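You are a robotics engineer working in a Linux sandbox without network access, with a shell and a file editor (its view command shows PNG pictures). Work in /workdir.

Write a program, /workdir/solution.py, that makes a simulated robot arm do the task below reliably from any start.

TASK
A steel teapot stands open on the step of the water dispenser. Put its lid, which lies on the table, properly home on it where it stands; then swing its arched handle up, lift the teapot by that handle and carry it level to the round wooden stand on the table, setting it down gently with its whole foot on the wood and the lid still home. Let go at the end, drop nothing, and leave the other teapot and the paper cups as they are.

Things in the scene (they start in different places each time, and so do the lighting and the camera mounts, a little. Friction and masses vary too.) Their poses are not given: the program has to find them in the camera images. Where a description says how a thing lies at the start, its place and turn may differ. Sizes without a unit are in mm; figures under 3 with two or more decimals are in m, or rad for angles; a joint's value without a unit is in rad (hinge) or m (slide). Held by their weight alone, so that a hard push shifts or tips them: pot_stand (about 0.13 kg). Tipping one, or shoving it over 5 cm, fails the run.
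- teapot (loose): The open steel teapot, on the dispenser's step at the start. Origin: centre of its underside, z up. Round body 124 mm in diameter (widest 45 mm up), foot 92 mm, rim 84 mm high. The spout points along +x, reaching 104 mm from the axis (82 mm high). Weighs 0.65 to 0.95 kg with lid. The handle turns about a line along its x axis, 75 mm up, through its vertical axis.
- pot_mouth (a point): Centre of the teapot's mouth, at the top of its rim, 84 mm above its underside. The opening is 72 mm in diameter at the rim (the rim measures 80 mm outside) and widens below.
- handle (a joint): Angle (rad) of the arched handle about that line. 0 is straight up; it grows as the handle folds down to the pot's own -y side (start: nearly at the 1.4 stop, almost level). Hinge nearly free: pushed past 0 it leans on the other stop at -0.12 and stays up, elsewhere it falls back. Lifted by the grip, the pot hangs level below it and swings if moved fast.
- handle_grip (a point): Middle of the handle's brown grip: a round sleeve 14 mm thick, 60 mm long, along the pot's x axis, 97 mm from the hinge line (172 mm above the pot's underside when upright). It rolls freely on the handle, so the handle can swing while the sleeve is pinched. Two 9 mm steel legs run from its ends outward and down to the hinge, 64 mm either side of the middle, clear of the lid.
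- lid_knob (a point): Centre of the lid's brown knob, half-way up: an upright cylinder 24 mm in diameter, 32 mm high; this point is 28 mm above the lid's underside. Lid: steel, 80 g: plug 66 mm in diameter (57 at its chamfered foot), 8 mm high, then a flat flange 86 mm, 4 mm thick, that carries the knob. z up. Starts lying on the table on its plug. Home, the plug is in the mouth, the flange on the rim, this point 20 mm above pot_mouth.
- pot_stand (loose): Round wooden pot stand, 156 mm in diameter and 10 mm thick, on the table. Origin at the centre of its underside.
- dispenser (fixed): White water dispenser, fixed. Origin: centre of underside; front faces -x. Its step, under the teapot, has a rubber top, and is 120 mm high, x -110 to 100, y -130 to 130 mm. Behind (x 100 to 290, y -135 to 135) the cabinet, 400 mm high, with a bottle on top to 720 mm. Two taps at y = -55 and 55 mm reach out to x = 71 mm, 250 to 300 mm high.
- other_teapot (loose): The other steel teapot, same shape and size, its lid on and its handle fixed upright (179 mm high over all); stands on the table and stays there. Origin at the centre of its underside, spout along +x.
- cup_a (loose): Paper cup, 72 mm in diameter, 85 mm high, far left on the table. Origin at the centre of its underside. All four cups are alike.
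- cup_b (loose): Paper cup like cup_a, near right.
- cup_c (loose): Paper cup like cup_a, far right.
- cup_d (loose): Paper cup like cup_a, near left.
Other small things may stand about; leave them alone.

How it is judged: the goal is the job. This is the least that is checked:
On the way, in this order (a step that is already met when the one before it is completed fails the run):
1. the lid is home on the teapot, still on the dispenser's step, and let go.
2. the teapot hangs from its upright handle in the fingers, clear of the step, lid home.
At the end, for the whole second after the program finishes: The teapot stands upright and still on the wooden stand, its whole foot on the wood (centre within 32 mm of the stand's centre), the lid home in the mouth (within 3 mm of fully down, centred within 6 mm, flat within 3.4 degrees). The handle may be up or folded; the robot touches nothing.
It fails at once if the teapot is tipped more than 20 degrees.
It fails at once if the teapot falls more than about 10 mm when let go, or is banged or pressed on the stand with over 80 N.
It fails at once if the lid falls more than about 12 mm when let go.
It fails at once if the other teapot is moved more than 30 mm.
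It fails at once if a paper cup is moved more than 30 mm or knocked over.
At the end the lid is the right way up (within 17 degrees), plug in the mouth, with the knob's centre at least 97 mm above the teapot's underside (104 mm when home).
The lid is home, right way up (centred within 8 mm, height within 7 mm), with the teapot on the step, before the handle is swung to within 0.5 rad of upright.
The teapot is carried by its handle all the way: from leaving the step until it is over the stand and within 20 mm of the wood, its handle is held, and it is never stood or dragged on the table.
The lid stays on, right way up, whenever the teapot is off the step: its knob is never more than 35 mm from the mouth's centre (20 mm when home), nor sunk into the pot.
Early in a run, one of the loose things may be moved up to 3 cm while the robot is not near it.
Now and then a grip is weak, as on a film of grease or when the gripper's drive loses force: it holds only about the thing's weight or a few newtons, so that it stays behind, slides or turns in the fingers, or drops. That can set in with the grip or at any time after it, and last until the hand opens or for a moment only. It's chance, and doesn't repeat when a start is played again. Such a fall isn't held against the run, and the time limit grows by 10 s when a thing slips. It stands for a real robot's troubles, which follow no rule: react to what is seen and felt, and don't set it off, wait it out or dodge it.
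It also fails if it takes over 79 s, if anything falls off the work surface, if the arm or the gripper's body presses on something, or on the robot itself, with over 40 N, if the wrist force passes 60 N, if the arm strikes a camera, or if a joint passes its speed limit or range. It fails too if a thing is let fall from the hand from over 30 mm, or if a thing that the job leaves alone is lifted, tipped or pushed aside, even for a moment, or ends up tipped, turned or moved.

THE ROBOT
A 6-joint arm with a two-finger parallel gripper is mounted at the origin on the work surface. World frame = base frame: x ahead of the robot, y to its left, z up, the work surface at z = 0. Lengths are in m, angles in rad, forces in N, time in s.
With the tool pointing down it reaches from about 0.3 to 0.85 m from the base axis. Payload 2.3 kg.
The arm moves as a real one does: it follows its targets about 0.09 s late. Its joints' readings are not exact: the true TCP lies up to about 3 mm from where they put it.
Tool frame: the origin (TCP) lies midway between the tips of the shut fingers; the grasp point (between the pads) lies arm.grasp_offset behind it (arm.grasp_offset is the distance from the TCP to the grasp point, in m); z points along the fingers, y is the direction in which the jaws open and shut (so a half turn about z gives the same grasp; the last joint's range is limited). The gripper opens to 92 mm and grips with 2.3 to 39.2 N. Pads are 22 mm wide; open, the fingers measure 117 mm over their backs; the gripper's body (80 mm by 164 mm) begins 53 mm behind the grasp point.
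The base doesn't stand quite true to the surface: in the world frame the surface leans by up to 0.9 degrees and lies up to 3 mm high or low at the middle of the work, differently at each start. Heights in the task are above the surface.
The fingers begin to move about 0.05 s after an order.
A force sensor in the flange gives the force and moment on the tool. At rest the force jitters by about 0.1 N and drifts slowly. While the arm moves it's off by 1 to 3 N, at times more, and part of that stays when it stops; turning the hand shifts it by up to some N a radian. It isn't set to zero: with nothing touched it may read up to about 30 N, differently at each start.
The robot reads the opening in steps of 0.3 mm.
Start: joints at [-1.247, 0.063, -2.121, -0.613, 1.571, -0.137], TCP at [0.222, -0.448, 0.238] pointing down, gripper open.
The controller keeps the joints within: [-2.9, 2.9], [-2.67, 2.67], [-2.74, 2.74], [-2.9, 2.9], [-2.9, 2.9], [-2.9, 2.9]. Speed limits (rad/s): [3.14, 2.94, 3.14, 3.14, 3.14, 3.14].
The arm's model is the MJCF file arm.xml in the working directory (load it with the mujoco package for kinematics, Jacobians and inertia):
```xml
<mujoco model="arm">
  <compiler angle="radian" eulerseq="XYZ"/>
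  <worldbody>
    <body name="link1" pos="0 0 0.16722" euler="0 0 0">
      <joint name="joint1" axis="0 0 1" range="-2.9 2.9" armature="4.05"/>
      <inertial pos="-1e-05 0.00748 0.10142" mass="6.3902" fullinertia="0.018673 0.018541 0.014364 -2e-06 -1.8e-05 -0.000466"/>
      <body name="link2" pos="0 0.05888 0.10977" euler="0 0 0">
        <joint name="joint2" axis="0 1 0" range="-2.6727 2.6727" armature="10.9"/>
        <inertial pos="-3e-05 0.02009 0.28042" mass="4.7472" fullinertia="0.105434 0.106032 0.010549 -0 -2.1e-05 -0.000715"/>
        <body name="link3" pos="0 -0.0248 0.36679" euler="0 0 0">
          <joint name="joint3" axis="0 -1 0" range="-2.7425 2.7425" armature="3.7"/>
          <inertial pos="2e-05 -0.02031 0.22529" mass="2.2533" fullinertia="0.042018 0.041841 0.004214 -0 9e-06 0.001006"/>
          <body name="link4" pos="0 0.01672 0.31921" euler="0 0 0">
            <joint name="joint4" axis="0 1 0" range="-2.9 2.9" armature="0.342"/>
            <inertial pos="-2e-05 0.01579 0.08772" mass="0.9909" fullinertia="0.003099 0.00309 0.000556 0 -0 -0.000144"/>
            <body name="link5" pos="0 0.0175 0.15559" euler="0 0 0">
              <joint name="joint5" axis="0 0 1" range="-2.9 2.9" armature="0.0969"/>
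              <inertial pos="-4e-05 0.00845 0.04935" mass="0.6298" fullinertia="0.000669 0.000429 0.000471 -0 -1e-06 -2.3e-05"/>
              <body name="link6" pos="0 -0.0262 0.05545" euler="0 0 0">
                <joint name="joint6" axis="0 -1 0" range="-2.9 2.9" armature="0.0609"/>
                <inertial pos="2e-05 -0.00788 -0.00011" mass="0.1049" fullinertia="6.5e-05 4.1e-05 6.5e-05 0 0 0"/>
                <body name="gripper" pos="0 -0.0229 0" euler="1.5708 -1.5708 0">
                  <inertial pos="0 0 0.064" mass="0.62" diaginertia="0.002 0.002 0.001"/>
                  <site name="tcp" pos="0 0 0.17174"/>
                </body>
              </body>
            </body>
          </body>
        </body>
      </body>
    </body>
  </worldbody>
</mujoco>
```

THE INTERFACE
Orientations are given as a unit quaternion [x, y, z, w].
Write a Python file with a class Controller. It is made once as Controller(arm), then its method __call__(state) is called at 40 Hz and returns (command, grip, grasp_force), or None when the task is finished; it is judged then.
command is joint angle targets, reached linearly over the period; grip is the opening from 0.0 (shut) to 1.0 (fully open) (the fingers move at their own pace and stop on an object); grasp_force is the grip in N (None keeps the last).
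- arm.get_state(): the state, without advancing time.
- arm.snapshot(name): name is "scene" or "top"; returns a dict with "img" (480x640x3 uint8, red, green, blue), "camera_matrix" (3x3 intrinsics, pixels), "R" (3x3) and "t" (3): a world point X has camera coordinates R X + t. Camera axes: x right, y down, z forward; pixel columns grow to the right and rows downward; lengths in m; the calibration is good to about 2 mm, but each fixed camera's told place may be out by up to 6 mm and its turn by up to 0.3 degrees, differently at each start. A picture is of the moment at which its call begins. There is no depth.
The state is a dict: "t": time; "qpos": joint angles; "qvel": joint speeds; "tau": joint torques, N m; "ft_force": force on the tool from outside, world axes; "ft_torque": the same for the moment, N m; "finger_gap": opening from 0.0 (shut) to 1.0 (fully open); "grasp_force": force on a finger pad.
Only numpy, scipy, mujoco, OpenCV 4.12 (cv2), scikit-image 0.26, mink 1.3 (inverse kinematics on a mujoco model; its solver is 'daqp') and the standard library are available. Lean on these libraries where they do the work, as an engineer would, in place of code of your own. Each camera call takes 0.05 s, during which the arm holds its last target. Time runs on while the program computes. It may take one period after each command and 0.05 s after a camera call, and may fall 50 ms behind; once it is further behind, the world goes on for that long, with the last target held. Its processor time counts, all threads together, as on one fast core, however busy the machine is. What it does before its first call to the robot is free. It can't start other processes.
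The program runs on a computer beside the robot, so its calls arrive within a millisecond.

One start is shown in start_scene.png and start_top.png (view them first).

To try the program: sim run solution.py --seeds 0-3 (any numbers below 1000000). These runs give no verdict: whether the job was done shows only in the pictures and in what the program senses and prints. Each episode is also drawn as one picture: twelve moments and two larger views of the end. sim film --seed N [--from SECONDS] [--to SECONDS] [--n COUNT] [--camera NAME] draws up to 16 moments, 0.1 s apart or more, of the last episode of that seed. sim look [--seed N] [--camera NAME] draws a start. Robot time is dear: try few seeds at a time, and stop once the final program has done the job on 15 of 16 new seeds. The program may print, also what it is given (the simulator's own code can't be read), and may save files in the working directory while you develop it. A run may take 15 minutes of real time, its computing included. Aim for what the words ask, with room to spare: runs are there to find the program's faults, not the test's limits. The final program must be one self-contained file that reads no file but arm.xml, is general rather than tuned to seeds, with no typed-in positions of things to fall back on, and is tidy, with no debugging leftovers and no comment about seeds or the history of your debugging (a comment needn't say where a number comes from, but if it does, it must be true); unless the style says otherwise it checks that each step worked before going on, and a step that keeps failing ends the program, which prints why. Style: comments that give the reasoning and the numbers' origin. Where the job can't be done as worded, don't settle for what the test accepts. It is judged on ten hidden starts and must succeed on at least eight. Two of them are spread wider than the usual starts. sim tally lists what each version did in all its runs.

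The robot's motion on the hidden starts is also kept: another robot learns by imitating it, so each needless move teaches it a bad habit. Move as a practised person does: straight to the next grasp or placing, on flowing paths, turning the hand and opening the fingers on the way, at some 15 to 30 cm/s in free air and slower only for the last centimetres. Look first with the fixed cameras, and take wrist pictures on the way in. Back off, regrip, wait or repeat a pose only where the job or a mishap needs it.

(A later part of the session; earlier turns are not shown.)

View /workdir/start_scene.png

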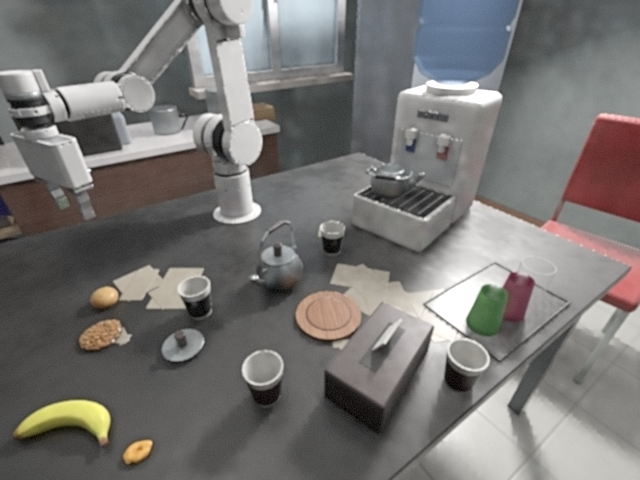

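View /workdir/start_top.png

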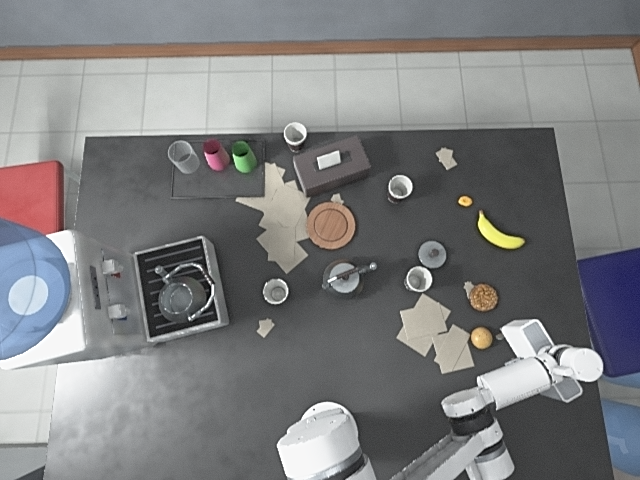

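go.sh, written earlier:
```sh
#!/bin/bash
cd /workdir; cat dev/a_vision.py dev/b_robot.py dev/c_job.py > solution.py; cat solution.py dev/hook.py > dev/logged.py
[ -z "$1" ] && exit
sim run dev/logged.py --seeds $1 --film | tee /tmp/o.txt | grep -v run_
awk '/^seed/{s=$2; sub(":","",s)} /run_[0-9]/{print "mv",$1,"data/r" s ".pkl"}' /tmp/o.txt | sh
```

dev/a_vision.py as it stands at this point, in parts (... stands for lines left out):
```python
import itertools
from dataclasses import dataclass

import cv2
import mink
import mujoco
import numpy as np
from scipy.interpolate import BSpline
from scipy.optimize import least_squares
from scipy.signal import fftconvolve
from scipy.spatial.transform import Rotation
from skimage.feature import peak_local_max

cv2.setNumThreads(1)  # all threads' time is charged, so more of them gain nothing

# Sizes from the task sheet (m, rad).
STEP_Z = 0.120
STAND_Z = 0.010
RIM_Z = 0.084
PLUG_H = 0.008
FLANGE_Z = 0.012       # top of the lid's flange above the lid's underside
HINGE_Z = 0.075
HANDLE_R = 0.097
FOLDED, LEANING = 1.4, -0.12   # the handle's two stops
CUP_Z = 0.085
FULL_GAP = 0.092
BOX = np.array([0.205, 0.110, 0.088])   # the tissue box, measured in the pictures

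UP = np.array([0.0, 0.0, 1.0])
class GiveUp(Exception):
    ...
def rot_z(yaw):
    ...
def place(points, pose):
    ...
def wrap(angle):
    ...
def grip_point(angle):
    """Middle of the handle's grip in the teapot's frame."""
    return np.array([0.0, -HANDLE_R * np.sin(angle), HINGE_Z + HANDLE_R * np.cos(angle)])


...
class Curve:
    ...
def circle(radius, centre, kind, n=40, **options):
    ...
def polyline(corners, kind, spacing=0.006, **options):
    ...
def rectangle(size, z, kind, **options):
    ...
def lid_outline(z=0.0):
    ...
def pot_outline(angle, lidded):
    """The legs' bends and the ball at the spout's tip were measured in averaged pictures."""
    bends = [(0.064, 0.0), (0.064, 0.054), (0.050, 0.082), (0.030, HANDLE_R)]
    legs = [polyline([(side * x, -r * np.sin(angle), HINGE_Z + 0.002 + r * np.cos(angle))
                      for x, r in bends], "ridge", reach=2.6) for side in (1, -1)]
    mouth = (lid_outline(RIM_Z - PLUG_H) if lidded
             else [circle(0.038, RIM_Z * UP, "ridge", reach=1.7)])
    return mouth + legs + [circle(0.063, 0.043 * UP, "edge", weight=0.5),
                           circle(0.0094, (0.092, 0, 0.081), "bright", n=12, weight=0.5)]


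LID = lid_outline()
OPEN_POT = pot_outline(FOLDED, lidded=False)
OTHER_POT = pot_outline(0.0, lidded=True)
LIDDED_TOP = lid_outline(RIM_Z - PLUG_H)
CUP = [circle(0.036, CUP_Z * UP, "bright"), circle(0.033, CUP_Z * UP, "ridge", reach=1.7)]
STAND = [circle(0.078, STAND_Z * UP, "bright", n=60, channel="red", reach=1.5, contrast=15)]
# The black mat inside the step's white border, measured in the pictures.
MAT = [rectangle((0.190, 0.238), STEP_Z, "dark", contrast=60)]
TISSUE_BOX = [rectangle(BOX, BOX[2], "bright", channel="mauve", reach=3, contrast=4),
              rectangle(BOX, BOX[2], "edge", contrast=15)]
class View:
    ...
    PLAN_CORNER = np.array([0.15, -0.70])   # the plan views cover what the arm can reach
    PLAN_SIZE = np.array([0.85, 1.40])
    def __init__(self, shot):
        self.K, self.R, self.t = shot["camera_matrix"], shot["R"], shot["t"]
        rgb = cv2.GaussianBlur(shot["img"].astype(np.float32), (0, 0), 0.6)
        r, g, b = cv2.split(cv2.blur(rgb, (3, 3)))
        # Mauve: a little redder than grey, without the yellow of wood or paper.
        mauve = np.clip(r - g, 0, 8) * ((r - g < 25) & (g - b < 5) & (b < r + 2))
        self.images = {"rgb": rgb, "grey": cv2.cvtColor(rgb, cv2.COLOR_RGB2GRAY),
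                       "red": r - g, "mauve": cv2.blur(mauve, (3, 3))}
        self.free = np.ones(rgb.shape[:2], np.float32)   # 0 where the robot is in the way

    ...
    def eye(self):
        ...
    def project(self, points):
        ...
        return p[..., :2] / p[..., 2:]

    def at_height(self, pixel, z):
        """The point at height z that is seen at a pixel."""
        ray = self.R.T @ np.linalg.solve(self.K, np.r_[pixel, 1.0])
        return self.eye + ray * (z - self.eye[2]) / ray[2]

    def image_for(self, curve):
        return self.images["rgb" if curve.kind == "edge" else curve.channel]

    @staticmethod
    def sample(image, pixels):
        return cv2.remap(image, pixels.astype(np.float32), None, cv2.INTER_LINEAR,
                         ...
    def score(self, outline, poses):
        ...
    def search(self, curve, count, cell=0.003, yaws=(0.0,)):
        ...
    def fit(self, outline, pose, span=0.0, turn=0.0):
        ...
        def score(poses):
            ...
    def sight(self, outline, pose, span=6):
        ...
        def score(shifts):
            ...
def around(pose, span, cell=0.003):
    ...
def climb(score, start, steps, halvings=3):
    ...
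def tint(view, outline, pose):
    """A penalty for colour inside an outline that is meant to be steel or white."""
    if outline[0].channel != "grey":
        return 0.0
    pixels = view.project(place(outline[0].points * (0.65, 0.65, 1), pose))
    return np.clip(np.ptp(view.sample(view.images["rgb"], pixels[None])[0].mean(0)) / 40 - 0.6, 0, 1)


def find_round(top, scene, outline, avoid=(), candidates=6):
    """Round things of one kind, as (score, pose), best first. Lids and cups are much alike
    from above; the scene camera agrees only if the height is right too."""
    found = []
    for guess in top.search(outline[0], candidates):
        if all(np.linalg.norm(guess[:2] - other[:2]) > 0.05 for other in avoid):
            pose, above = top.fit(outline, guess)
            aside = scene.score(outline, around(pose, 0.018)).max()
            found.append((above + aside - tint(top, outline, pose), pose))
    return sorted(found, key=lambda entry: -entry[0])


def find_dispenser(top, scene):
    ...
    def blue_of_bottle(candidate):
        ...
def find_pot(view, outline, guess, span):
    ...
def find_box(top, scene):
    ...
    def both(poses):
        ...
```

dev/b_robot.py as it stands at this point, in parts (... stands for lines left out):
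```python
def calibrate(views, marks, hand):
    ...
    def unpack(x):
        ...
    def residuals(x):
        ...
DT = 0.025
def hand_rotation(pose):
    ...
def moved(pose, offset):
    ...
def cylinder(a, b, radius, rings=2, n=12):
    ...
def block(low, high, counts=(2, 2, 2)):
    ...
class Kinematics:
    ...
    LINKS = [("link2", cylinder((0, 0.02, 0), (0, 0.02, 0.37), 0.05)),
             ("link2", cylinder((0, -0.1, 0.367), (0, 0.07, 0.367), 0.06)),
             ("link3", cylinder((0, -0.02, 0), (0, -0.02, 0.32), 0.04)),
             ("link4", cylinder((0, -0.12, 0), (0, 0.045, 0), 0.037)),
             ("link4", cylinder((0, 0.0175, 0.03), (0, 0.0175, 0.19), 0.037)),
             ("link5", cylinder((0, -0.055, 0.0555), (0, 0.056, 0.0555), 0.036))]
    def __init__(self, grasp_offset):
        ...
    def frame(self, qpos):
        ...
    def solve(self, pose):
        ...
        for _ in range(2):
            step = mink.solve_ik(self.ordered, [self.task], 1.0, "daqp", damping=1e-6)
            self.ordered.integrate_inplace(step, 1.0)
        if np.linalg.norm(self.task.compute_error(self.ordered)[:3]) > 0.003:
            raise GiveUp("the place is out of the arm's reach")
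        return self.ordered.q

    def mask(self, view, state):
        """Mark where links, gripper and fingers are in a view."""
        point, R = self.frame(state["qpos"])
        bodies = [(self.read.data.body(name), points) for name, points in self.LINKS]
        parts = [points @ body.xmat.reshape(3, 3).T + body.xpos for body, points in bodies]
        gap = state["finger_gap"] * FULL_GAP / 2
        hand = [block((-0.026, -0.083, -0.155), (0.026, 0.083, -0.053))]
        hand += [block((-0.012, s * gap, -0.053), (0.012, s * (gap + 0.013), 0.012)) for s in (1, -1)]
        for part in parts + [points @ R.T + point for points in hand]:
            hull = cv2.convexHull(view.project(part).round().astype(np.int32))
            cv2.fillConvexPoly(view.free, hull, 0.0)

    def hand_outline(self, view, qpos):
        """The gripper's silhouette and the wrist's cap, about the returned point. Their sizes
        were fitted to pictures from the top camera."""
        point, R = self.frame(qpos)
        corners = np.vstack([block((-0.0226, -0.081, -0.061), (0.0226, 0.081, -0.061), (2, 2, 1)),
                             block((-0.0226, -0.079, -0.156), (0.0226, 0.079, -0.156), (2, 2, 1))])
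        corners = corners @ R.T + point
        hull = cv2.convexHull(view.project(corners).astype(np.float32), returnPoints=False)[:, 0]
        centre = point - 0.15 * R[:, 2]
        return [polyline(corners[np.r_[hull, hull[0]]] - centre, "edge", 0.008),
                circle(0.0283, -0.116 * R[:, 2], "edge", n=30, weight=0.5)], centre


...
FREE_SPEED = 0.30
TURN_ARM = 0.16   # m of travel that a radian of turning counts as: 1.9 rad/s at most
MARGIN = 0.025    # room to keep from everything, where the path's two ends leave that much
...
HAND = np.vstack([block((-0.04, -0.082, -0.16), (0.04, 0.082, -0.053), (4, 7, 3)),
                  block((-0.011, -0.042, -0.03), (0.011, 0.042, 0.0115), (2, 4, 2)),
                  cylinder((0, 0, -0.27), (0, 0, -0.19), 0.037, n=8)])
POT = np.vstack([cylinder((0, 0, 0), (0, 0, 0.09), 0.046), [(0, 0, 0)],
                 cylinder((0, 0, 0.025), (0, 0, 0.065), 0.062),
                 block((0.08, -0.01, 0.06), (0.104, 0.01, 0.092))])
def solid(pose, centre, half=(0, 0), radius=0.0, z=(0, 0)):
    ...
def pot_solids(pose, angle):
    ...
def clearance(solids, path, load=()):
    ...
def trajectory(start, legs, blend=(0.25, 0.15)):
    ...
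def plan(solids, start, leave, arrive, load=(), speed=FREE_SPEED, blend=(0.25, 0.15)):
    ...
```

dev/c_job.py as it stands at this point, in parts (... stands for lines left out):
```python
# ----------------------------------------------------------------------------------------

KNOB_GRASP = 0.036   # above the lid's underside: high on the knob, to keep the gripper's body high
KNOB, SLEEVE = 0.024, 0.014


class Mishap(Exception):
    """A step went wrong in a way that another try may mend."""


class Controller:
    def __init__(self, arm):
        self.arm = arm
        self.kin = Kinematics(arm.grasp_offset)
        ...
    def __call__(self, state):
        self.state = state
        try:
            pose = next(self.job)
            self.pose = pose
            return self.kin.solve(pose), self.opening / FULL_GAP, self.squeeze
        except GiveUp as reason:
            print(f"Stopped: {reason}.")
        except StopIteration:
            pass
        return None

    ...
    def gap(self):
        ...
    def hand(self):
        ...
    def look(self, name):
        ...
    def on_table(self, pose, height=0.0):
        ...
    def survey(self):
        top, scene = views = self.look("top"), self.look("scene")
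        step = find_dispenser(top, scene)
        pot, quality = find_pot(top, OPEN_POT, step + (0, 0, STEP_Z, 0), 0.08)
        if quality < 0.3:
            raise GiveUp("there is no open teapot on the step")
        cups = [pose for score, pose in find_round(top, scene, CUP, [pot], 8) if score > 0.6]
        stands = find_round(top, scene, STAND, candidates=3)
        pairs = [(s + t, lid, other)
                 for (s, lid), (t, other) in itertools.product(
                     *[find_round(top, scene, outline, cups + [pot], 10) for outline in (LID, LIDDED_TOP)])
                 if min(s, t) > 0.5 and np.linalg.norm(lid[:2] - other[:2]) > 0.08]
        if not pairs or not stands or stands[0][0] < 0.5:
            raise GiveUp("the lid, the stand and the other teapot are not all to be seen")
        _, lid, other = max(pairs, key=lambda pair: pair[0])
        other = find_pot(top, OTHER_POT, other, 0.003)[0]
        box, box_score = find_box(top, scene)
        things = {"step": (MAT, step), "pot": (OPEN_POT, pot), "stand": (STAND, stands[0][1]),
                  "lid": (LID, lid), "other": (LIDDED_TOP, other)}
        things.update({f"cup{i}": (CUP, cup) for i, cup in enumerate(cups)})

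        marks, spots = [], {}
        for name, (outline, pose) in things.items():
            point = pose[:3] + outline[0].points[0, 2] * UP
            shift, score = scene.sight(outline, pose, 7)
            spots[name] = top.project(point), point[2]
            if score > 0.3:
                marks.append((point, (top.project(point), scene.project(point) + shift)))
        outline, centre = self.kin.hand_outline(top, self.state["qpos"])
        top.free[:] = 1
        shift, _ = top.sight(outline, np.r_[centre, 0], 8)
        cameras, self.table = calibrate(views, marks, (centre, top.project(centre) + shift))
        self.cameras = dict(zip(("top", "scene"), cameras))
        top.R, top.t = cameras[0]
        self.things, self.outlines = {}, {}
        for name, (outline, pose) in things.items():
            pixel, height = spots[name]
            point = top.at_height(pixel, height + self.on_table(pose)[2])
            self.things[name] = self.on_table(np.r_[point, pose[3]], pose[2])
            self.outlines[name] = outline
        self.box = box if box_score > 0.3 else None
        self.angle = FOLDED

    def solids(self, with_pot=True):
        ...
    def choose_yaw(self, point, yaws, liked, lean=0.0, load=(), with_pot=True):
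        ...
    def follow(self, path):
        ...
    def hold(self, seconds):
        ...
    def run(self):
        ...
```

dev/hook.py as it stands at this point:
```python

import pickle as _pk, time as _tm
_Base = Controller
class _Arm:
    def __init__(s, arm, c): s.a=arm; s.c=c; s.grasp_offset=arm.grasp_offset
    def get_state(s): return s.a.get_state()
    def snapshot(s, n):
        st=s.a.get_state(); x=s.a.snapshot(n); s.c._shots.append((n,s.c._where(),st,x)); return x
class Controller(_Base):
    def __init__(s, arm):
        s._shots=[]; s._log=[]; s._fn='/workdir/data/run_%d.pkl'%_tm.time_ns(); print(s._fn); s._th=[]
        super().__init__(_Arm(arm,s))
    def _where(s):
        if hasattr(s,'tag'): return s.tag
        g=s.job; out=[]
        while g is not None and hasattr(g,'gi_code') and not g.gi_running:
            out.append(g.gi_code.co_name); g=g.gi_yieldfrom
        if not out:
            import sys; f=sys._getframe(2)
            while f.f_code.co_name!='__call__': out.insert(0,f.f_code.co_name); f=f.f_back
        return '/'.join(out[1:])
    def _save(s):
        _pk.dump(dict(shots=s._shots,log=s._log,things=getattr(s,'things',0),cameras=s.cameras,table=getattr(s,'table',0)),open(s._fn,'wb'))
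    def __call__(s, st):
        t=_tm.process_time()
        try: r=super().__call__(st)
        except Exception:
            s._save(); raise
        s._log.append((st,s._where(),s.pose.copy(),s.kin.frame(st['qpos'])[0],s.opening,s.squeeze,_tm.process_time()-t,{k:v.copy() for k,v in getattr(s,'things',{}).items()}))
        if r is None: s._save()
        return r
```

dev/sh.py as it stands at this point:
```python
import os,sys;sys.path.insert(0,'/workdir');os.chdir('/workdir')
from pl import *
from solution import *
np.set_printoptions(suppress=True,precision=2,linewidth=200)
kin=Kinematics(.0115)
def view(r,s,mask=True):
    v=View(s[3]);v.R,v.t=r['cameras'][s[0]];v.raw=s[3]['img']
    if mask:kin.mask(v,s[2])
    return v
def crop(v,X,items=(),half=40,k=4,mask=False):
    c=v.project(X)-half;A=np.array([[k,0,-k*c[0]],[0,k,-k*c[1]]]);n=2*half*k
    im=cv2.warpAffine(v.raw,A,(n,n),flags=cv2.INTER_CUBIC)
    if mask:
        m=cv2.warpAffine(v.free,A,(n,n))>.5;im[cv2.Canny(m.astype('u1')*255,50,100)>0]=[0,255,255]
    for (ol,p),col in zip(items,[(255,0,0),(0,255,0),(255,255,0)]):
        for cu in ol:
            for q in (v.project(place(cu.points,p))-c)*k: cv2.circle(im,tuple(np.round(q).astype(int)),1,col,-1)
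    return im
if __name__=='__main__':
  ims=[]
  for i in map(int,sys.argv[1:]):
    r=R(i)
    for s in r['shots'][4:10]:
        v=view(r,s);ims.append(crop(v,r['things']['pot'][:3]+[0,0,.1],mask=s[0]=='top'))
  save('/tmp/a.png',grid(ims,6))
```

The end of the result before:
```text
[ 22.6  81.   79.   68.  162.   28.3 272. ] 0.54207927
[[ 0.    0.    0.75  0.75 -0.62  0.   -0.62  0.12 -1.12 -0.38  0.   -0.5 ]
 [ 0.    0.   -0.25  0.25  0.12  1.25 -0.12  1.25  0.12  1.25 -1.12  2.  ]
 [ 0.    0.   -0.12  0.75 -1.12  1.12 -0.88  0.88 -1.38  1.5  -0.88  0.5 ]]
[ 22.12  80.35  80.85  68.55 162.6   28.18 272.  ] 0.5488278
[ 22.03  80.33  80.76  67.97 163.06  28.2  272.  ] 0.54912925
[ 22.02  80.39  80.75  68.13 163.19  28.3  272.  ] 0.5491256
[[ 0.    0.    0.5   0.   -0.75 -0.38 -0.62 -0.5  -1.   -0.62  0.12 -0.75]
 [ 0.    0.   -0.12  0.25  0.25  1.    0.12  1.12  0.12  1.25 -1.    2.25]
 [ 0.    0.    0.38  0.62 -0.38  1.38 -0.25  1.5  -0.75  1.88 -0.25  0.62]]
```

```bash
cd /workdir/dev; python - <<'E'
s=open('a_vision.py').read()
s=s.replace('''        rgb = cv2.GaussianBlur(shot["img"].astype(np.float32), (0, 0), 0.6)
''','''        # The exposure drifts, so every picture is brought to the same mean brightness.
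        gain = 125 / max(shot["img"][::4, ::4].mean(), 1.0)
        rgb = cv2.GaussianBlur(shot["img"].astype(np.float32) * float(gain), (0, 0), 0.6)
''')
s=s.replace('''    def image_for(''','''    def hide(self, points):
        """Leave the convex body with these corners out of all scores."""
        cv2.fillConvexPoly(self.free, cv2.convexHull(self.project(points).round().astype(np.int32)), 0)

    def image_for(''')
s=s.replace("import itertools\n","import itertools\nfrom collections import deque\n").replace("from scipy.interpolate import BSpline\n","")
open('a_vision.py','w').write(s)
s=open('b_robot.py').read()
a=s.index("        hand = [block((-0.026");b=s.index("    def hand_outline")
s=s[:a]+'''        hand = [block((-0.026, -0.084, -0.165), (0.026, 0.084, -0.062)),
                block((-0.042, -0.018, -0.1), (0.026, 0.018, -0.053))]
        hand += [block((-0.012, s * gap, -0.062), (0.012, s * (gap + 0.013), 0.012)) for s in (1, -1)]
        return parts + [points @ R.T + point for points in hand]

'''+s[b:]
s=s.replace('''    def mask(self, view, state):
        """Mark where links, gripper and fingers are in a view."""''','''    def parts(self, state):
        """Corners of the links, the gripper's body, the bracket on it and the fingers."""''')
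a=s.index("        corners = np.vstack([block((-0.0226");b=s.index("        hull = cv2.convexHull(view.project(corners)")
s=s[:a]+"        corners = block((-0.022, -0.0805, -0.163), (0.022, 0.0805, -0.068)) @ R.T + point\n"+s[b:]
s=s.replace('-0.116 * R[:, 2], "edge", n=30, weight=0.5','-0.122 * R[:, 2], "edge", n=30, weight=0.7').replace("were fitted to pictures from the top camera","were fitted to the cameras' pictures")
open('b_robot.py','w').write(s)
E
sed -i 's/if mask:kin.mask(v,s\[2\])/if mask:[v.hide(p) for p in kin.parts(s[2])]/' sh.py
cat > c_job.py <<'E'


# ----------------------------------------------------------------------------------------
# What is where
# ----------------------------------------------------------------------------------------

class Scene:
    """The things' poses, kept up to date from the two cameras."""

    def __init__(self, arm, kinematics):
        self.arm, self.kinematics = arm, kinematics
        self.cameras = {}       # corrected (R, t) by camera name
        self.things = {}        # pose by name
        self.angle = FOLDED     # of the teapot's handle
        self.lid_home = False

    def look(self, camera, hide_robot=True):
        """A picture, and the robot's state at its moment."""
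        state = self.arm.get_state()
        view = View(self.arm.snapshot(camera))
        view.R, view.t = self.cameras.get(camera, (view.R, view.t))
        view.state = state
        if hide_robot:
            self.hide_robot(view)
        return view

    def hide_robot(self, view):
        for part in self.kinematics.parts(view.state):
            view.hide(part)

    def outline(self, name):
        if name == "pot":
            return pot_outline(self.angle, self.lid_home)
        return {"step": MAT, "stand": STAND, "lid": LID, "other": OTHER_POT}.get(name, CUP)

    def on_table(self, pose, height=0.0):
        return np.r_[pose[:2], self.table @ (1, *pose[:2]) + height, pose[3]]

    def sight_hand(self, top):
        """A point of the hand as the joints put it, and the pixel at which it is seen."""
        outline, centre = self.kinematics.hand_outline(top, top.state["qpos"])
        shift, score = top.sight(outline, np.r_[centre, 0], 4 if self.cameras else 8)
        return centre, top.project(centre) + (shift if score > 0.3 else 0)

    def survey(self):
        """Find everything, and calibrate the cameras on it."""
        top, side = views = self.look("top", False), self.look("scene", False)
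        step = find_dispenser(top, side)
        pot, score = find_pot(top, self.outline("pot"), step + (0, 0, STEP_Z, 0), 0.08)
        if score < 0.3:
            raise GiveUp("there is no open teapot on the step")
        cups = [pose for _, pose in find_round(top, side, CUP, [pot], least=0.6)]
        stands = find_round(top, side, STAND, candidates=3)
        # The loose lid and the other teapot's lid resemble each other: choose them as a pair.
        lids, others = (find_round(top, side, outline, cups + [pot]) for outline in (LID, POT_LID))
        pairs = [(s + t, lid, other) for s, lid in lids for t, other in others
                 if np.linalg.norm(lid[:2] - other[:2]) > 0.08]
        if not pairs or not stands:
            raise GiveUp("the lid, the stand and the other teapot are not all to be seen")
        _, lid, other = max(pairs, key=lambda pair: pair[0])
        found = {"step": step, "pot": pot, "stand": stands[0][1], "lid": lid,
                 "other": find_pot(top, OTHER_POT, other, 0.003)[0]}
        found.update({f"cup {i}": cup for i, cup in enumerate(cups)})
        box, score = find_box(top, side)
        self.box = box if score > 0.3 else None

        marks, spots, scores = [], {}, {}
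        for name, pose in found.items():
            outline = self.outline(name)
            point = pose[:3] + outline[0].points[0, 2] * UP
            spots[name] = top.project(point), point[2]
            shift, scores[name] = side.sight(outline, pose, 7)
            if scores[name] > 0.3:
                marks.append((point, (top.project(point), side.project(point) + shift)))
        self.lid_shows_from_side = scores["lid"] > 0.45
        cameras, self.table = calibrate(views, marks, self.sight_hand(top))
        self.cameras = dict(zip(("top", "scene"), cameras))
        top.R, top.t = cameras[0]
        for name, pose in found.items():
            pixel, height = spots[name]
            point = top.at_height(pixel, self.on_table(pose, height)[2])
            self.things[name] = self.on_table(np.r_[point, pose[3]], pose[2])

    def update(self, view, names):
        """Follow things that were moved up to 3 cm, and say whether any was. A thing that
        is hidden, or fits no better elsewhere, stays where it was last seen."""
        any_moved = False
        for name in names:
            outline, pose = self.outline(name), self.things[name]
            here = view.score(outline, around(pose, 0.002, 0.001)).max()
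            found, there = view.fit(outline, pose, 0.036, 0.03 if name in ("pot", "other") else 0)
            if there > max(here + 0.1, 0.3):
                self.things[name], any_moved = found, True
        return any_moved

    def bystanders(self):
        return [name for name in self.things if name not in ("step", "pot", "lid")]

    def support_height(self, xy):
        """Height of what lies under a place: the step, the stand or the table."""
        step, stand = self.things["step"], self.things["stand"]
        if np.all(np.abs((xy - step[:2]) @ rot_z(step[3])[:2, :2]) < (0.105, 0.13)):
            return STEP_Z
        return STAND_Z if np.linalg.norm(xy - stand[:2]) < 0.07 else 0.0

    def lid_on_pot(self, top, span=0.012):
        """Pose that a lid seen on the teapot would have if it were at home height, and score."""
        return top.fit(LID, self.things["pot"] + (0, 0, HOME_Z, 0), span)

    def find_again(self, pot_near):
        """After a mishap: find the teapot, the state of its handle, and the lid."""
        top, side = self.look("top"), self.look("scene")
        self.update(top, self.bystanders())
        fits = []
        for height, angle, lidded in itertools.product((0, STEP_Z), (FOLDED, LEANING), (False, True)):
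            outline = pot_outline(angle, lidded)
            pose, score = find_pot(top, outline, self.on_table(pot_near, height), 0.07)
            support = self.support_height(pose[:2])
            if abs(support - height) < 0.05:
                pose, score = top.fit(outline, self.on_table(pose, support), 0.006, 0.03)
                fits.append((score + 0.5 * side.score(outline, around(pose, 0.003)).max(), pose, angle))
        score, self.things["pot"], self.angle = max(fits, key=lambda f: f[0], default=(0, None, 0))
        if score < 0.42:
            raise GiveUp("the teapot is not to be seen standing upright")
        pot = self.things["pot"]

        lid, score = self.lid_on_pot(top, 0.04)
        self.lid_home = score > 0.45 and np.linalg.norm(lid[:2] - pot[:2]) < LID_PLAY
        lids = [(score + side.score(LID, around(lid, 0.006)).max(), lid)]
        others = [self.things[name] for name in self.bystanders() if name != "stand"] + [pot]
        for height in (0.0, STEP_Z):
            level = self.on_table(pot, height)[2]
            for score, pose in find_round(top, side, lid_outline(level), others):
                support = self.support_height(pose[:2])
                if abs(support - height) < 0.05:
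                    lids.append((score, top.fit(LID, self.on_table(pose, support), 0.006)[0]))
        score, self.things["lid"] = max(lids, key=lambda entry: entry[0])
        if not self.lid_home and score < 0.7:
            raise GiveUp("the lid is not to be seen lying knob up")
        if not self.lid_home and self.angle == LEANING:
            raise GiveUp("the lid is off and the raised handle bars the way to the mouth")

    def solids(self, with_pot=True):
        """Everything tall enough to be in the way. The bottle's radius and the tissue that
        sticks out of its box were measured in the pictures."""
        step = self.things["step"]
        solids = [solid(step, (0, 0), (0.105, 0.13), z=(0, STEP_Z)),
                  solid(step, (0.2, 0), (0.095, 0.135), z=(0, 0.4)),
                  solid(step, (0.0905, 0), (0.0145, 0.07), z=(0.25, 0.3)),
                  solid(step, (0.2, 0), radius=0.12, z=(0.42, 0.72))]
        solids += pot_solids(self.things["other"], 0.0)
        solids += [solid(pose, (0, 0), radius=0.036, z=(0, CUP_Z))
                   for name, pose in self.things.items() if name.startswith("cup")]
        if self.box is not None:
            solids += [solid(self.box, (0, 0), BOX[:2] / 2, z=(0, BOX[2])),
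                       solid(self.box, (0, 0), (0.05, 0.02), z=(0, BOX[2] + 0.04))]
        return solids + (pot_solids(self.things["pot"], self.angle) if with_pot else [])


# ----------------------------------------------------------------------------------------
# The job. Each step is a generator that yields one hand pose per period.
# ----------------------------------------------------------------------------------------

KNOB, SLEEVE = 0.024, 0.014
# The knob (12 to 44 mm up) is taken high, which keeps the gripper's body above the cups.
KNOB_GRASP = 0.035
HELD_LID = cylinder((0, 0, -KNOB_GRASP), (0, 0, FLANGE_Z - KNOB_GRASP), 0.043)
HOVER = 0.04          # at this height the top camera tells the held lid's edge from the rim
PART_OPEN = 0.044     # clears knob and sleeve, and fits between the folded grip and the lid
LID_FORCE, POT_FORCE = 20.0, 39.0
CREEP = 0.015         # into a contact: the arm's 0.09 s lag then overruns by under 1.5 mm
CARRY_SPEED = 0.22
# The teapot hangs about 0.13 m under the grip, a pendulum of 0.7 s. A moving average over
# one such period leaves nothing in the motion that could set it swinging.
CARRY_BLEND = (0.7, 0.25)
HALF_TURNS = np.pi * np.arange(-3, 4)
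TRIES = 4


class Mishap(Exception):
    """A step went wrong in a way that another try may mend."""


def beyond(value, limit):
    """The part of a value that lies outside +-limit."""
    return value - np.clip(value, -limit, limit)


class Controller:
    def __init__(self, arm):
        self.kinematics = Kinematics(arm.grasp_offset)
        self.scene = Scene(arm, self.kinematics)
        self.opening, self.squeeze = FULL_GAP, LID_FORCE
        self.forces = deque(maxlen=6)
        self.step = np.zeros(5)    # the last period's change of pose
        self.bias = np.zeros(3)    # the hand as seen, less the hand as the joints put it
        self.carrying = False
        self.job = self.run()

    def __call__(self, state):
        self.state = state
        self.forces.append(state["ft_force"])
        try:
            pose = next(self.job)
            self.step, self.pose = pose - self.pose, pose
            return self.kinematics.solve(pose), self.opening / FULL_GAP, self.squeeze
        except GiveUp as reason:
            print(f"Stopped: {reason}.")
        except StopIteration:
            pass
        return None

    def run(self):
        self.kinematics.ordered.update(self.state["qpos"])
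        point, R = self.kinematics.frame(self.state["qpos"])
        self.pose = np.r_[point, np.arctan2(R[1, 0], R[0, 0]), 0.0]
        self.scene.survey()
        for tries_left in reversed(range(TRIES)):
            try:
                if not self.scene.lid_home:
                    yield from self.fetch_lid()
                    yield from self.seat_lid()
                yield from self.move_teapot()
                return
            except Mishap as mishap:
                print(f"At {self.state['t']:.1f} s: {mishap}.")
                yield from self.stand_back()
                if self.job_done():
                    return
                if not tries_left:
                    raise GiveUp(f"{TRIES} tries failed, the last because {mishap}") from None

    # Senses and simple moves

    @property
    def gap(self):
        return self.state["finger_gap"] * FULL_GAP

    @property
    def force(self):
        return self.state["ft_force"]

    @property
    def actual(self):
        """The pose that the lagging arm has reached."""
        return np.r_[self.kinematics.frame(self.state["qpos"])[0], self.pose[3:]]

    def check_holding(self, width, what):
        if abs(self.gap - width) > 0.005:
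            raise Mishap(f"{what} is not between the fingers")

    def follow(self, path, watch=lambda: False):
        """Go along a path until `watch` says stop; returns whether it did."""
        for pose in path:
            yield pose
            # The sensor's offset wanders as the hand turns, so a bump is a sudden change;
            # 15 N is more than taking up the teapot's weight can cause.
            if np.linalg.norm(self.force - self.forces[0]) > 15:
                yield self.actual
                self.step = np.zeros(5)
                raise Mishap("the hand bumped into something")
            if watch():
                return True
        return False

    def hold(self, seconds):
        for _ in range(round(seconds / DT)):
            yield self.pose

    def brake(self):
        yield from self.pose + np.outer(np.cumsum(np.linspace(0.85, 0, 7)), self.step)

    def let_go(self):
        self.opening = PART_OPEN
        for _ in range(round(1.5 / DT)):
            yield self.pose
            if self.gap > PART_OPEN - 0.012:
                return
        raise GiveUp("the fingers do not open")

    def withdrawn(self, pose, distance):
        return moved(pose, -distance * hand_rotation(pose)[:, 2])

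    def choose_yaw(self, point, yaws, liked, lean=0.0, load=(), with_pot=False):
        """The hand pose at a point with enough room, and then the least turning from the
        `liked` yaws. The last joint turns by about the point's bearing less the yaw."""
        yaws = yaws[np.abs(np.arctan2(point[1], point[0]) - 0.12 - yaws) < 2.55]
        poses = np.array([(*point, yaw, lean) for yaw in yaws])
        room = clearance(self.scene.solids(with_pot), poses, load)
        turning = np.abs(yaws[:, None] - liked).sum(1)
        return poses[np.argmax(np.minimum(room, MARGIN) - 0.004 * turning)]

    # The lid

    def seat_pose(self):
        """The hand with the lid home. Jaws along the cabinet's front keep the gripper's long
        side away from the taps."""
        things = self.scene.things
        return self.choose_yaw(things["pot"][:3] + (HOME_Z + KNOB_GRASP) * UP,
                               things["step"][3] + HALF_TURNS, [self.pose[3]])

    def fetch_lid(self):
        scene = self.scene
        self.opening, self.squeeze = KNOB + 0.034, LID_FORCE
        # Look once more on the way in, in case the lid was moved: late from the side, or, if
        # it is hidden there, from above before the arm covers it.
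        camera, distance = ("scene", 0.065) if scene.lid_shows_from_side else ("top", 0.3)
        path = self.path_to_lid()
        near = np.argmax(np.linalg.norm(path[:, :3] - path[-1, :3], axis=1) < distance)
        yield from self.follow(path[:near])
        path = path[near:]
        if scene.update(scene.look(camera), ["lid"]):
            yield from self.brake()
            path = self.path_to_lid()
        yield from self.follow(path)
        self.opening = 0.0
        yield self.pose

    def path_to_lid(self):
        grasp = self.choose_yaw(self.scene.things["lid"][:3] + KNOB_GRASP * UP,
                                np.arange(-3.5, 3.5, 0.1), [self.pose[3], self.seat_pose()[3]],
                                with_pot=True)
        above = np.clip(self.pose[2] - grasp[2], 0.04, 0.06)
        return plan(self.scene.solids(), self.pose, [],
                    [(moved(grasp, above * UP), FREE_SPEED), (moved(grasp, 0.02 * UP), 0.2),
                     (grasp, 0.08)])

    def seat_lid(self):
        scene = self.scene
        # Looking and planning fill the time that the fingers take to shut.
        scene.update(scene.look("top"), ["pot"] + scene.bystanders())
        hover = moved(self.seat_pose(), HOVER * UP)
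        path = plan(scene.solids(), self.pose, [(moved(self.pose, 0.04 * UP), 0.15)],
                    [(moved(hover, 0.015 * UP), FREE_SPEED), (hover, 0.12)], HELD_LID)
        yield from self.follow([self.pose] * round(1 / DT),
                               lambda: self.state["grasp_force"] > 2 or self.gap < KNOB / 2)
        yield from self.hold(0.05)

        def holding():
            self.check_holding(KNOB, "the lid's knob")
        holding()
        yield from self.follow(path, holding)
        seat = self.aim_lid()
        too_high = yield from self.lower_lid(seat, holding)
        yield from self.let_go()
        self.lid_doubt = too_high > PLUG_H / 2

    def aim_lid(self):
        """The hand pose that puts the lid home. Lid and mouth are measured in one picture,
        so the errors of the camera and of the joints drop out."""
        scene = self.scene
        top = scene.look("top", hide_robot=False)
        centre, pixel = scene.sight_hand(top)
        self.bias = top.at_height(pixel, centre[2]) - centre
        scene.hide_robot(top)
        # The jaws have centred the knob between them; it can be off only along the pads.
        point, R = self.kinematics.frame(top.state["qpos"])
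        offsets = self.bias + block((-0.009, -0.001, 0), (0.009, 0.001, 0), (37, 3, 1)) @ R.T
        scores = top.score(LID[:1], np.c_[point - KNOB_GRASP * UP + offsets, np.zeros(len(offsets))])
        offset = offsets[scores.argmax()] if scores.max() > 0.1 else self.bias
        top.hide(1.1 * HELD_LID + point + offset)
        scene.update(top, ["pot"])
        return moved(self.seat_pose(), -offset)

    def lower_lid(self, seat, holding):
        """Lower the lid until it rests; returns how far above the expected height that was."""
        rest = np.mean(self.forces, 0)

        def touching():
            holding()
            push = self.force - rest
            return push[2] > 3 or np.linalg.norm(push[:2]) > 4   # above the jitter in motion
        legs = [(moved(seat, 0.025 * UP), 0.08), (moved(seat, (PLUG_H + 0.002) * UP), 0.08)]
        for _ in range(5):
            path = trajectory(self.pose, legs + [(moved(seat, -0.012 * UP), CREEP)], (0.15, 0.1))
            if not (yield from self.follow(path, touching)):
                raise Mishap("the lid met no rim")
            yield self.actual
            yield from self.hold(0.1)
            push = self.force - rest
            aside = np.linalg.norm(push[:2])
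            if push[2] > 1.5 and aside < 0.5 * push[2]:
                break
            # The plug's chamfer is on the rim, and pushes toward the middle of the mouth.
            if aside > 1.5:
                seat = moved(seat, np.r_[0.002 * push[:2] / aside, 0])
            legs = [(np.r_[seat[:2], self.pose[2:]], 0.03)]
        return self.pose[2] - seat[2]

    def check_lid_home(self):
        """A lid left on the rim lies off centre by more than its play in the mouth. If it went
        down all the way, only a plain miss counts."""
        scene = self.scene
        lid, score = scene.lid_on_pot(scene.look("top"))
        off_centre = np.linalg.norm(lid[:2] - scene.things["pot"][:2])
        if self.lid_doubt:
            scene.lid_home = score > 0.2 and off_centre < LID_PLAY
        else:
            scene.lid_home = score < 0.2 or off_centre < 2 * LID_PLAY
        if not scene.lid_home:
            raise Mishap("the lid does not look home")

    # The teapot

    def swing_poses(self):
        """Hand poses that take the grip from where it lies to upright. The sleeve rolls, so
        the hand keeps one attitude, leaning as far as the cabinet demands."""
        scene, pot = self.scene, self.scene.things["pot"]
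        points = place([grip_point(a) for a in np.linspace(scene.angle, 0, 15)], pot) - self.bias
        yaws = pot[3] + HALF_TURNS
        yaws = yaws[np.abs(np.arctan2(pot[1], pot[0]) - 0.12 - yaws) < 2.3]
        yaw = yaws[np.argmin(np.abs(yaws - self.pose[3]))]
        choices = []
        for lean in np.arange(0, 0.55, 0.1) * np.cos(yaw - pot[3]):
            poses = np.c_[points, np.tile((yaw, lean), (len(points), 1))]
            # 2 mm deeper than the pads' middle leaves more pad under the hanging sleeve.
            poses[:, :3] += 0.002 * hand_rotation(poses[0])[:, 2]
            room = clearance(scene.solids(False), [*poses[::2], moved(poses[-1], 0.04 * UP)]).min()
            choices.append((min(room, MARGIN) - 0.001 * abs(lean), poses))
        return max(choices, key=lambda choice: choice[0])[1]

    def move_teapot(self):
        scene = self.scene
        arc = self.swing_poses()
        arrive = [(self.withdrawn(arc[0], 0.045), FREE_SPEED), (arc[0], 0.1)]
        if scene.lid_home:
            path = plan(scene.solids(), self.pose, [], arrive)
        else:
            # Straight from the lid: rise off the knob, and look at the lid from there.
            path = plan(scene.solids(False), self.pose, [(moved(self.pose, 0.045 * UP), 0.15)], arrive)
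            risen = np.argmax(path[:, 2] > self.pose[2] + 0.035)
            yield from self.follow(path[:risen])
            self.check_lid_home()
            path = path[risen:]
        yield from self.follow(path)

        self.opening = SLEEVE + 0.012
        yield self.pose
        scene.update(scene.look("top"), scene.bystanders())
        carry, down = self.path_to_stand(arc[-1])
        yield from self.pinch_sleeve()
        carry = yield from self.swing_up(arc, carry)
        yield from self.carry(carry, down)

        # Lean the handle on its stop, so that it stays up and does not crash down.
        heading = scene.things["pot"][3] + down[3] - arc[0, 3]
        scene.things["pot"] = np.r_[scene.things["stand"][:3] + STAND_Z * UP, heading]
        scene.angle, self.carrying = LEANING, False
        lean = rot_z(heading) @ (grip_point(0.8 * LEANING) - grip_point(0))
        yield from self.follow(trajectory(self.pose, [(moved(self.pose, lean), 0.05)], (0.1, 0.1)))
        yield from self.let_go()
        yield from self.follow(trajectory(self.pose, [(self.withdrawn(self.pose, 0.06), 0.2)]))
        self.check_on_stand()

    def path_to_stand(self, upright):
        """The carry from the upright handle on, and the pose at which the foot meets the wood."""
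        scene = self.scene
        load = POT @ rot_z(scene.things["pot"][3] - upright[3]).T - grip_point(0)
        down = self.choose_yaw(scene.things["stand"][:3] + STAND_Z * UP + grip_point(0) - 0.002 * UP,
                               upright[3] + np.arange(-3, 3.1, 0.2), [upright[3]], upright[4], load)
        path = plan(scene.solids(False), upright, [(moved(upright, 0.035 * UP), 0.08)],
                    [(moved(down, 0.05 * UP), CARRY_SPEED), (moved(down, 0.007 * UP), 0.1),
                     (moved(down, -0.015 * UP), CREEP)], load, CARRY_SPEED, CARRY_BLEND)
        return path, down

    def pinch_sleeve(self):
        """Shut slowly, and give way along the jaws: some 4 N there would tip the teapot."""
        yield from self.follow([self.pose] * 20, lambda: self.gap < self.opening + 0.003)
        self.rest, jaws = self.force, hand_rotation(self.pose)[:, 1]
        self.squeeze = 5.0
        for _ in range(round(1.5 / DT)):
            self.opening = max(0.0, self.opening - 0.04 * DT)
            push = (self.force - self.rest) @ jaws
            yield moved(self.pose, 1e-4 * np.clip(beyond(push, 0.5), -3, 3) * jaws)
            if self.opening < SLEEVE - 0.005 and abs(push) < 1.5:
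                break
        self.opening, self.squeeze = 0.0, POT_FORCE
        yield from self.hold(0.075)
        self.check_holding(SLEEVE, "the handle's grip")

    def swing_up(self, arc, carry):
        """Swing the handle up and run on into the lift; returns what is left of the carry."""
        hinge = arc[-1, :3] - HANDLE_R * UP
        give = self.pose[:3] - arc[0, :3]
        swing = trajectory(arc[0], [(pose, 0.14) for pose in arc[1:]])
        overlap = min(round(0.35 / DT), len(swing))
        for pose in swing[:-overlap]:
            # The arc is known to a few mm only: give way along the handle to any force
            # beyond the sensor's error in motion.
            radial = (pose[:3] - hinge) / HANDLE_R
            give = give + 6e-5 * np.clip(beyond((self.force - self.rest) @ radial, 2.0), -5, 5) * radial
            yield from self.follow([moved(pose, give)])
            self.check_holding(SLEEVE, "the handle's grip")
        carry = moved(carry, give)
        carry[:overlap] += swing[-overlap:] - arc[-1]
        return carry

    def carry(self, path, down):
        def holding():
            self.check_holding(SLEEVE, "the handle's grip")
        self.carrying = True
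        clear = np.argmax(path[:, 2] > path[0, 2] + 0.03)
        # The lowering begins where the hand comes within 4 cm of the set-down for good.
        lowering = np.flatnonzero(np.linalg.norm(path[:, :3] - down[:3], axis=1) > 0.04)[-1]
        yield from self.follow(path[:clear], holding)
        weight = self.rest[2] - np.mean(self.forces, 0)[2]
        if weight < 3:   # the lightest teapot weighs 6.4 N; the sensor may be 3 N out
            raise Mishap("the teapot did not come up with the handle")
        yield from self.follow(path[clear:lowering], holding)
        hanging = np.mean(self.forces, 0)[2]

        def landed():
            holding()
            return self.force[2] - hanging > max(0.6 * weight, 4.0)
        if not (yield from self.follow(path[lowering:], landed)):
            raise Mishap("the teapot met no stand")
        yield (self.pose + self.actual) / 2

    def check_on_stand(self):
        """The arm covers the teapot from above, so look from the side."""
        scene = self.scene
        side = scene.look("scene")
        pot, score = side.fit(scene.outline("pot"), scene.things["pot"], 0.02, 0.03)
        scene.things["pot"] = pot
        if score < 0.2 or not self.job_done():
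            raise Mishap("the teapot does not look right on the stand")

    def job_done(self):
        """The foot is wholly on the wood within 32 mm; 5 mm of that are kept for error."""
        things = self.scene.things
        return self.scene.lid_home and np.linalg.norm(things["pot"][:2] - things["stand"][:2]) < 0.027

    def stand_back(self):
        """After a mishap: let go, take the arm out of the top camera's way, and look."""
        scene = self.scene
        pot_near = np.r_[self.pose[:3], 0] if self.carrying else scene.things["pot"]
        self.carrying = False
        yield from self.brake()
        yield from self.let_go()
        leave = self.withdrawn(self.pose, 0.05)
        aside = rot_z(-0.24 / np.linalg.norm(leave[:2])) @ leave[:3]
        aside = np.r_[aside[:2], max(leave[2], 0.25), leave[3:] * (1, 0)]
        yield from self.follow(plan(scene.solids(), self.pose, [(leave, 0.2)], [(aside, FREE_SPEED)]))
        scene.find_again(pot_near)
E
python - <<'E'
s=open('a_vision.py').read()
s=s.replace('''HINGE_Z = 0.075''','''HOME_Z = RIM_Z - PLUG_H   # the lid's underside above the teapot's, when home
LID_PLAY = 0.005       # 3 mm between plug and mouth, and 2 for the error of measuring it
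HINGE_Z = 0.075''')
s=s.replace('OPEN_POT = pot_outline(FOLDED, lidded=False)\n','').replace('LIDDED_TOP = lid_outline(RIM_Z - PLUG_H)','POT_LID = lid_outline(HOME_Z)').replace("lid_outline(RIM_Z - PLUG_H)","lid_outline(HOME_Z)")
s=s.replace("avoid=(), candidates=6","avoid=(), candidates=10, least=0.5").replace("return sorted(found, key","return sorted((entry for entry in found if entry[0] > least), key")
open('a_vision.py','w').write(s)
s=open('hook.py').read()
s=s.replace("things=getattr(s,'things',0),cameras=s.cameras,table=getattr(s,'table',0)","things=s.scene.things,cameras=s.scene.cameras,table=s.scene.table,bias=s.bias").replace("s.kin.frame","s.kinematics.frame").replace("getattr(s,'things',{})","s.scene.things")
s=s.replace("return '/'.join(out[1:])","return '/'.join([o for o in out if o not in('run','follow','hold','look','snapshot')][-1:])")
open('hook.py','w').write(s)
E
./go.sh 3-6; python pl.py 3 4 5
```

View /tmp/a.png

```text
seed 3: ran (18.29 s, 0.74 s of it while the program computed)
  peaks (forces smoothed over 0.04 s; joint_speed as a share of its limit): {'wrist_N': 9.6, 'joint_speed': 0.72}
  printed:
seed 4: ran (19.64 s, 0.87 s of it while the program computed)
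  peaks (forces smoothed over 0.04 s; joint_speed as a share of its limit): {'wrist_N': 7.68, 'joint_speed': 0.7}
  printed:
seed 5: ran (18.49 s, 1.42 s of it while the program computed)
  peaks (forces smoothed over 0.04 s; joint_speed as a share of its limit): {'wrist_N': 8.64, 'joint_speed': 0.3}
  printed:
    At 4.6 s: the lid's knob is not between the fingers.
seed 6: ran (20.12 s, 1.3 s of it while the program computed)
  peaks (forces smoothed over 0.04 s; joint_speed as a share of its limit): {'wrist_N': 9.69, 'joint_speed': 0.64}
  printed:
    At 16.6 s: the teapot does not look right on the stand.
seed 3 drawn, picture: /workdir/pics/film_27_3.png
seed 4 drawn, picture: /workdir/pics/film_27_4.png
seed 5 drawn, picture: /workdir/pics/film_27_5.png
seed 6 drawn, picture: /workdir/pics/film_27_6.png
4 run
```

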